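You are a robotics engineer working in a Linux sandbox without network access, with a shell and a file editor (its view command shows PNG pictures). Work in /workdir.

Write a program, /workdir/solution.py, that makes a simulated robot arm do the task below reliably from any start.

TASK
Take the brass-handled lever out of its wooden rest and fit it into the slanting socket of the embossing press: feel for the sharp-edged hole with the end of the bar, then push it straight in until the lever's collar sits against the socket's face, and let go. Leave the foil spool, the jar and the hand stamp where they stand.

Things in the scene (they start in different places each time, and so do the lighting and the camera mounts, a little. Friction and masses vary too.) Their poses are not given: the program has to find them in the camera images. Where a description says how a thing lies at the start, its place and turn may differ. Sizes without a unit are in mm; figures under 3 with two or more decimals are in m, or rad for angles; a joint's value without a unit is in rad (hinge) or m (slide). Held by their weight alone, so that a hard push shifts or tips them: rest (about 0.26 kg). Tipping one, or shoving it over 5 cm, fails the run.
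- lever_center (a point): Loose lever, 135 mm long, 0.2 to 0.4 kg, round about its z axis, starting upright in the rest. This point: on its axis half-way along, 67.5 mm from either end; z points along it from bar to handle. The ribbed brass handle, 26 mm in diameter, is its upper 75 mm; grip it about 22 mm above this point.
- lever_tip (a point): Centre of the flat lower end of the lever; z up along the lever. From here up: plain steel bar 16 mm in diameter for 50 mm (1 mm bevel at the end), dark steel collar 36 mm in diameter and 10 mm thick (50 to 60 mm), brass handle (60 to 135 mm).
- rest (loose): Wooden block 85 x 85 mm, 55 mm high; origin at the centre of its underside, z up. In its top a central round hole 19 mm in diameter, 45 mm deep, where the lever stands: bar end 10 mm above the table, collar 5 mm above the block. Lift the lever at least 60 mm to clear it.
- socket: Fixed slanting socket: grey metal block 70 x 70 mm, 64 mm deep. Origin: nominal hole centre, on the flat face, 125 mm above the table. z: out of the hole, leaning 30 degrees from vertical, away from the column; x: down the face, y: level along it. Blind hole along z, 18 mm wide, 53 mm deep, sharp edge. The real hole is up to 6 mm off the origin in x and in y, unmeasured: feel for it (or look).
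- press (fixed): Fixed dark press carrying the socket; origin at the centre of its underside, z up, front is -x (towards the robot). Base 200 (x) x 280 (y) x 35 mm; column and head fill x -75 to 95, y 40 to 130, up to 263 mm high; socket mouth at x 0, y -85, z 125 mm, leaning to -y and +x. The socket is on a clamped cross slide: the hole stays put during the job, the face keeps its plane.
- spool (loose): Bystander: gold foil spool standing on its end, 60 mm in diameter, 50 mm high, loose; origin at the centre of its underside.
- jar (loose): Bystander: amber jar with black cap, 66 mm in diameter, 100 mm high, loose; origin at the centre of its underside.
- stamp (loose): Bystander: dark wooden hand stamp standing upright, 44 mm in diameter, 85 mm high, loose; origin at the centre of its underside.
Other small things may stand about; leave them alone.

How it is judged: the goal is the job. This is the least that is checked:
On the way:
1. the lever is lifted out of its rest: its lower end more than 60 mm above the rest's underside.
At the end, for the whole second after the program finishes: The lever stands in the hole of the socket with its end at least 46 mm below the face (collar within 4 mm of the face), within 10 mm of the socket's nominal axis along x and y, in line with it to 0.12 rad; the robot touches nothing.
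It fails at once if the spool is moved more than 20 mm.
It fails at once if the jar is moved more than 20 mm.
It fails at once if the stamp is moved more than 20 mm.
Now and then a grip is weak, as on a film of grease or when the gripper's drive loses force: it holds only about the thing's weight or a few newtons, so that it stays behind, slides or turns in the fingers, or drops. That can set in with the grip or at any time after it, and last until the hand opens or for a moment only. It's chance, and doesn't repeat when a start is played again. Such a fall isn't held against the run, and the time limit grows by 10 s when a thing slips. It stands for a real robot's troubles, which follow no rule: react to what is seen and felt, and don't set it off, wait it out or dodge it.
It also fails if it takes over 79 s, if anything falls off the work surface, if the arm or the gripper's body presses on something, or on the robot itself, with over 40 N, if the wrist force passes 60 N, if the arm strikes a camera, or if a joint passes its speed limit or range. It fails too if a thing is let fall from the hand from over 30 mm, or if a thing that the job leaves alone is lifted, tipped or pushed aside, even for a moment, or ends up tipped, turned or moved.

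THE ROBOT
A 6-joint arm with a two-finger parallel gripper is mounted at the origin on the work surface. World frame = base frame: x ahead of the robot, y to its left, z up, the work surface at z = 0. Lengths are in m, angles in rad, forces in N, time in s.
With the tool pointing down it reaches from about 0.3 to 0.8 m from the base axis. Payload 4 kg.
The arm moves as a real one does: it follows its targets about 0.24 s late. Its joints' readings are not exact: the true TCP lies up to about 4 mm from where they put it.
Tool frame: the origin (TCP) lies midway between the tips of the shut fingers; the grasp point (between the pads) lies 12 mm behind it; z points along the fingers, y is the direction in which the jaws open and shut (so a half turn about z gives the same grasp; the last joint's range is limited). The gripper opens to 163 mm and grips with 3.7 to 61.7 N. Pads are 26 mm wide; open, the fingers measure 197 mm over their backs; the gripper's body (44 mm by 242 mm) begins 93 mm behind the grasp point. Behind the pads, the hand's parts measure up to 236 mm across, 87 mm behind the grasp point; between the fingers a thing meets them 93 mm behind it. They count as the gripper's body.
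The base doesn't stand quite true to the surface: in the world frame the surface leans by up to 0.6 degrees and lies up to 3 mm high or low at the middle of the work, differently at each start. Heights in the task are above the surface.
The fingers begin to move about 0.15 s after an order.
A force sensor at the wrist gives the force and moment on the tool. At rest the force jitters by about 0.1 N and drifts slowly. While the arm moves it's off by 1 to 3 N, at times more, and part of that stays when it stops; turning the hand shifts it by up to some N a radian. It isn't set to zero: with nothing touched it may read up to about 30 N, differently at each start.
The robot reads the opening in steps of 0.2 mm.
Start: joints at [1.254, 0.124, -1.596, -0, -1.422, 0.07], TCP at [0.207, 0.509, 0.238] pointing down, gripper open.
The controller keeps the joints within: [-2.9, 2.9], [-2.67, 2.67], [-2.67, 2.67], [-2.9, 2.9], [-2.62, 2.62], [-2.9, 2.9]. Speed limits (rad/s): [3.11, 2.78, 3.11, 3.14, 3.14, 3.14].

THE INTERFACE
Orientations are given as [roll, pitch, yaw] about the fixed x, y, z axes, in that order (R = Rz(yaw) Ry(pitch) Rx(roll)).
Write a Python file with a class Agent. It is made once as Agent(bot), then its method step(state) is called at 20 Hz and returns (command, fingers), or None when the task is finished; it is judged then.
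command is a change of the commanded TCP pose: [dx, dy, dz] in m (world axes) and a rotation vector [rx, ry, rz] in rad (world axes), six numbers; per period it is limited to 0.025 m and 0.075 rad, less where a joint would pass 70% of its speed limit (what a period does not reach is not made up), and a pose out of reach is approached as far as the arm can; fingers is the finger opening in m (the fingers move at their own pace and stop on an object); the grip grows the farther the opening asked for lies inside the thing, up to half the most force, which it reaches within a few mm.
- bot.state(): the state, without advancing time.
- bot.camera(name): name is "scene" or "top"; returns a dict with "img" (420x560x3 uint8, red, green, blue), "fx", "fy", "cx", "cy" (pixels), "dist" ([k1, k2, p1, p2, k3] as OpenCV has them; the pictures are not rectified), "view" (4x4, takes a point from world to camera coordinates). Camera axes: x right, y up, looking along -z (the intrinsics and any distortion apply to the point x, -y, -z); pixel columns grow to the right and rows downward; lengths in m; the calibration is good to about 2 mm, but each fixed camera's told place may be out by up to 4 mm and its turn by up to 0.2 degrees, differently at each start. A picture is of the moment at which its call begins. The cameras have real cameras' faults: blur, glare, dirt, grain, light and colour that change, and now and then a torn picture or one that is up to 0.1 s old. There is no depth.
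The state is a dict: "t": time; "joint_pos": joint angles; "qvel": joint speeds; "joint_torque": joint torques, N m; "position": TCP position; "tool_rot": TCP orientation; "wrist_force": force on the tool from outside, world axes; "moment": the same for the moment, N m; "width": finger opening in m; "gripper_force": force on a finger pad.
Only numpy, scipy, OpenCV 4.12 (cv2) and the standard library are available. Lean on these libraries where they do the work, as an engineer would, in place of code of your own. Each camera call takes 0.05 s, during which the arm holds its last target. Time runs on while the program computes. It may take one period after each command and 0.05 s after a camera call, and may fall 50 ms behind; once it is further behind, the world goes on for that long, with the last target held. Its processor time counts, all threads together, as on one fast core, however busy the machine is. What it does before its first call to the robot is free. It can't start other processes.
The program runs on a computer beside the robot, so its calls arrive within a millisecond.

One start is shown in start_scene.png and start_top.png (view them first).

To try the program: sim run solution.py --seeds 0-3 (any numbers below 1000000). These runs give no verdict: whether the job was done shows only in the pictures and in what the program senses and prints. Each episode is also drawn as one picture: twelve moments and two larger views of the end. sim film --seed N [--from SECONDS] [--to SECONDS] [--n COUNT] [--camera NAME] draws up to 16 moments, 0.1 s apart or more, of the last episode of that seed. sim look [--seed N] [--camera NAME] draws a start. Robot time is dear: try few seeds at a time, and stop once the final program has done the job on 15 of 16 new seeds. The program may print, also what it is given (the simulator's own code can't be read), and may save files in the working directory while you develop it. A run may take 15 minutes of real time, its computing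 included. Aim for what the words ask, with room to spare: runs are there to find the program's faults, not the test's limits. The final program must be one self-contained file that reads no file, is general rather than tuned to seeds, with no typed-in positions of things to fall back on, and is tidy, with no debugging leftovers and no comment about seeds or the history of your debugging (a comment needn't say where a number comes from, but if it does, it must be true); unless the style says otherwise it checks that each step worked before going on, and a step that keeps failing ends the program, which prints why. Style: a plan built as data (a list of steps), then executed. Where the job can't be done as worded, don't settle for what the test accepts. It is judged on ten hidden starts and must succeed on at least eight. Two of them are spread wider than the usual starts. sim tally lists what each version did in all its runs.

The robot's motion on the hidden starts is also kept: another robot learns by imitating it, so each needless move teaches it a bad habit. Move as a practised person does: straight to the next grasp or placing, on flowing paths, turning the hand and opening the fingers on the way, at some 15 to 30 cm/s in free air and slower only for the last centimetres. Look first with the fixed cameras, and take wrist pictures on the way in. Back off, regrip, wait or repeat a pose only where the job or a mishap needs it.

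View /workdir/start_scene.png

View /workdir/start_top.png

```bash
cd /workdir; ls -la; sim --help; sim run --help; sim look --help; sim film --help; nproc; python3 -V; python3 -c "import matplotlib"
```

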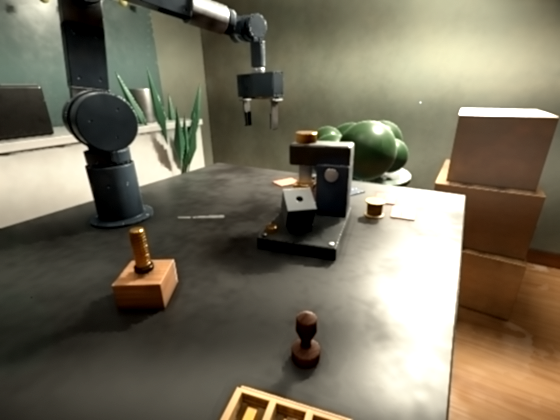

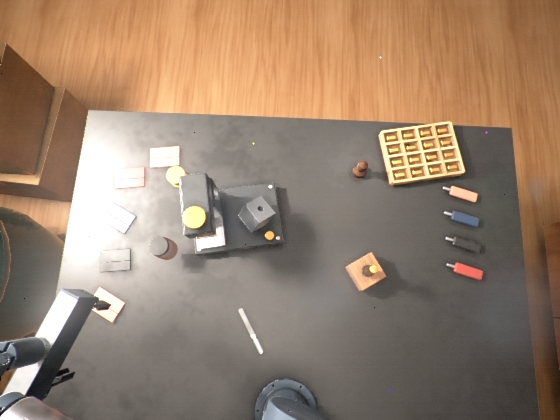

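```text
total 548
drwxr-xr-x  3 agent agent   4096 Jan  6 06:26 .
drwxr-xr-x 23 root  root    4096 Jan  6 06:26 ..
drwxr-xr-x  2 agent agent   4096 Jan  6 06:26 pics
-rw-r--r--  1 agent agent 260372 Jan  1  1970 start_scene.png
-rw-r--r--  1 agent agent 285969 Jan  1  1970 start_top.png
usage: sim [-h] {run,look,film,tally} ...

positional arguments:
  {run,look,film,tally}

options:
  -h, --help            show this help message and exit
usage: sim run [-h] [--seeds SEEDS] [--film] program

positional arguments:
  program

options:
  -h, --help     show this help message and exit
  --seeds SEEDS
  --film
usage: sim look [-h] [--seed SEED] [--camera CAMERA]

options:
  -h, --help       show this help message and exit
  --seed SEED
  --camera CAMERA
usage: sim film [-h] [--seed SEED] [--from START] [--to STOP] [--n N]
                [--camera CAMERA]

options:
  -h, --help       show this help message and exit
  --seed SEED
  --from START
  --to STOP
  --n N
  --camera CAMERA
4
Python 3.13.15
Traceback (most recent call last):
  File "<string>", line 1, in <module>
    import matplotlib
ModuleNotFoundError: No module named 'matplotlib'
```

```bash
cd /workdir; mkdir -p d; sim look --seed 1; sim look --seed 2 --camera top; ls pics; cat > grab.py <<'E'
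import numpy as np, pickle, time, os
class Agent:
    def __init__(s,bot):
        s.bot=bot
        d={'state':bot.state()}
        for n in('scene','top'): d[n]=[bot.camera(n) for i in range(5)]
        k=len(os.listdir('d'))
        pickle.dump(d,open('d/g%03d.pkl'%k,'wb'))
        print(k,d['state'])
        for n in('scene','top'): print({a:b for a,b in d[n][0].items() if a!='img'})
    def step(s,st): return None
E
sim run grab.py --seeds 0-1; ls d pics; sim tally
```

```text
picture: /workdir/pics/look_1.png
picture: /workdir/pics/look_2.png
look_1.png
look_2.png
seed 0: ran (1.8 s)
  peaks (forces smoothed over 0.04 s; joint_speed as a share of its limit): {'wrist_N': 0.04, 'joint_speed': 0.0}
  printed:
    1 {'t': 0.0, 'joint_pos': array([ 1.25429316e+00,  1.24340658e-01, -1.59703085e+00,  5.10836218e-05,
           -1.42179756e+00,  7.02813484e-02]), 'qvel': array([ 0.00117632, -0.00052326, -0.00178848, -0.00089602, -0.00176802,
            0.00058536]), 'joint_torque': array([-1.83013375e-02, -3.75542097e+01,  2.34325729e+01, -8.51458641e-01,
           -2.78529800e-02,  2.74213081e-03]), 'position': array([0.20728768, 0.50888772, 0.23767853]), 'tool_rot': array([3.14153233e+00, 1.57607143e-03, 1.18400415e+00]), 'wrist_force': array([  5.21761578,   9.85502914, -16.4961229 ]), 'moment': array([ 0.2424788 , -0.30480487, -0.10438739]), 'gripper_force': 0.0, 'width': 0.163312}
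    {'fx': 305.9816666666667, 'fy': 305.795, 'cx': 280.67833333333334, 'cy': 213.79333333333335, 'dist': array([0., 0., 0., 0., 0.]), 'view': array([[ 0.86664405,  0.4989122 ,  0.00383509, -0.50693222],
           [-0.19489838,  0.33145566,  0.92312067,  0.00789965],
           [ 0.459285  , -0.80076448,  0.38449126, -0.99249013],
           [ 0.        ,  0.        ,  0.        ,  1.        ]])}
    {'fx': 378.28875, 'fy': 377.825, 'cx': 278.3625, 'cy': 211.3725, 'dist': array([-5.351e-02,  6.217e-02,  3.000e-05,  8.800e-04, -2.040e-02]), 'view': array([[-0.02354286, -0.99969354, -0.00765205,  0.0467054 ],
           [ 0.97632366, -0.02463748,  0.21490718, -0.57485481],
           [-0.21502985, -0.00241135,  0.9766045 , -1.11807644],
           [ 0.        ,  0.        ,  0.        ,  1.        ]])}
seed 1: ran (1.8 s)
  peaks (forces smoothed over 0.04 s; joint_speed as a share of its limit): {'wrist_N': 0.03, 'joint_speed': 0.0}
  printed:
    0 {'t': 0.0, 'joint_pos': array([ 1.25430574e+00,  1.24344264e-01, -1.59704449e+00,  4.34005842e-05,
           -1.42179710e+00,  7.03043829e-02]), 'qvel': array([-0.0003629 ,  0.00034131, -0.00180695,  0.00032061,  0.00250204,
            0.00159261]), 'joint_torque': array([-2.43437935e-01, -3.71778967e+01,  2.34852431e+01, -8.66164908e-01,
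            7.60482086e-04,  6.27415977e-03]), 'position': array([0.20728198, 0.50888409, 0.2376701 ]), 'tool_rot': array([3.14152354e+00, 1.59228630e-03, 1.18399483e+00]), 'wrist_force': array([ 1.41971835, -9.51859634, -4.25708078]), 'moment': array([-0.09535859,  0.04314514, -0.11356632]), 'gripper_force': 0.0, 'width': 0.163312}
    {'fx': 305.9816666666667, 'fy': 305.795, 'cx': 280.67833333333334, 'cy': 213.79333333333335, 'dist': array([0., 0., 0., 0., 0.]), 'view': array([[ 8.73530897e-01,  4.86768676e-01,  1.68806439e-04,
            -5.12812638e-01],
           [-1.61948697e-01,  2.90298021e-01,  9.43132906e-01,
            -8.88536454e-03],
           [ 4.59038552e-01, -8.23883071e-01,  3.32415843e-01,
            -9.90874600e-01],
           [ 0.00000000e+00,  0.00000000e+00,  0.00000000e+00,
             1.00000000e+00]])}
    {'fx': 378.28875, 'fy': 377.825, 'cx': 278.3625, 'cy': 211.3725, 'dist': array([-5.351e-02,  6.217e-02,  3.000e-05,  8.800e-04, -2.040e-02]), 'view': array([[-3.95765906e-02, -9.99188129e-01, -7.53494701e-03,
             6.89259837e-02],
           [ 9.75895089e-01, -4.02714843e-02,  2.14492386e-01,
            -5.72878178e-01],
           [-2.14621689e-01,  1.13555955e-03,  9.76696596e-01,
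            -1.14093629e+00],
           [ 0.00000000e+00,  0.00000000e+00,  0.00000000e+00,
             1.00000000e+00]])}
2 run
d:
g000.pkl
g001.pkl

pics:
look_1.png
look_2.png
version 1, grab.py: 2 runs, on seeds 0-1; peak wrist force 0 N, highest fall 0 mm, largest shift of a thing to be left alone 0 mm
The program as it stands hasn't run.
```

View /workdir/pics/look_1.png

View /workdir/pics/look_2.png

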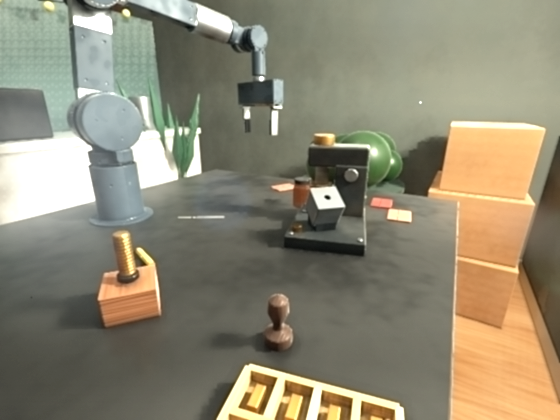

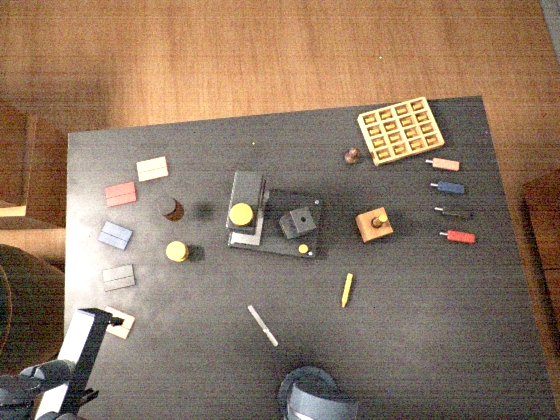

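```bash
cd /workdir; cat > grab.py <<'E'
import numpy as np, pickle, time, os
class Agent:
    def __init__(s,bot):
        s.bot=bot
        d={'state':bot.state()}
        for n in('scene','top'): d[n]=[bot.camera(n) for i in range(5)]
        k='%08d'%(abs(d['top'][0]['view'][0,3])*1e9%1e8)
        pickle.dump(d,open('d/t%s.pkl'%k,'wb'))
        print('KEY',k)
    def step(s,st): return None
E
mv d/g000.pkl d/s1.pkl; mv d/g001.pkl d/s0.pkl
sim run grab.py --seeds 2-23 > log; python3 - <<'E'
import re,os
t=open('log').read()
for s,k in re.findall(r'seed (\d+):.*?KEY (\d+)',t,re.S): os.rename(f'd/t{k}.pkl',f'd/s{s}.pkl')
import pickle,cv2,numpy as np
for n,(x0,x1,y0,y1) in(('scene',(0,560,100,420)),('top',(0,560,80,400))):
  for h in range(2):
    ims=[pickle.load(open(f'd/s{s}.pkl','rb'))[n][0]['img'][y0:y1,x0:x1,::-1] for s in range(12*h,12*h+12)]
    cv2.imwrite(f'm_{n}{h}.png',np.vstack([np.hstack(ims[i*3:i*3+3]) for i in range(4)]))
E
ls d
```

View /workdir/m_scene0.png

View /workdir/m_top0.png

View /workdir/m_scene1.png

View /workdir/m_top1.png

```text
s0.pkl
s1.pkl
s10.pkl
s11.pkl
s12.pkl
s13.pkl
s14.pkl
s15.pkl
s16.pkl
s17.pkl
s18.pkl
s19.pkl
s2.pkl
s20.pkl
s21.pkl
s22.pkl
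s23.pkl
s3.pkl
s4.pkl
s5.pkl
s6.pkl
s7.pkl
s8.pkl
s9.pkl
```

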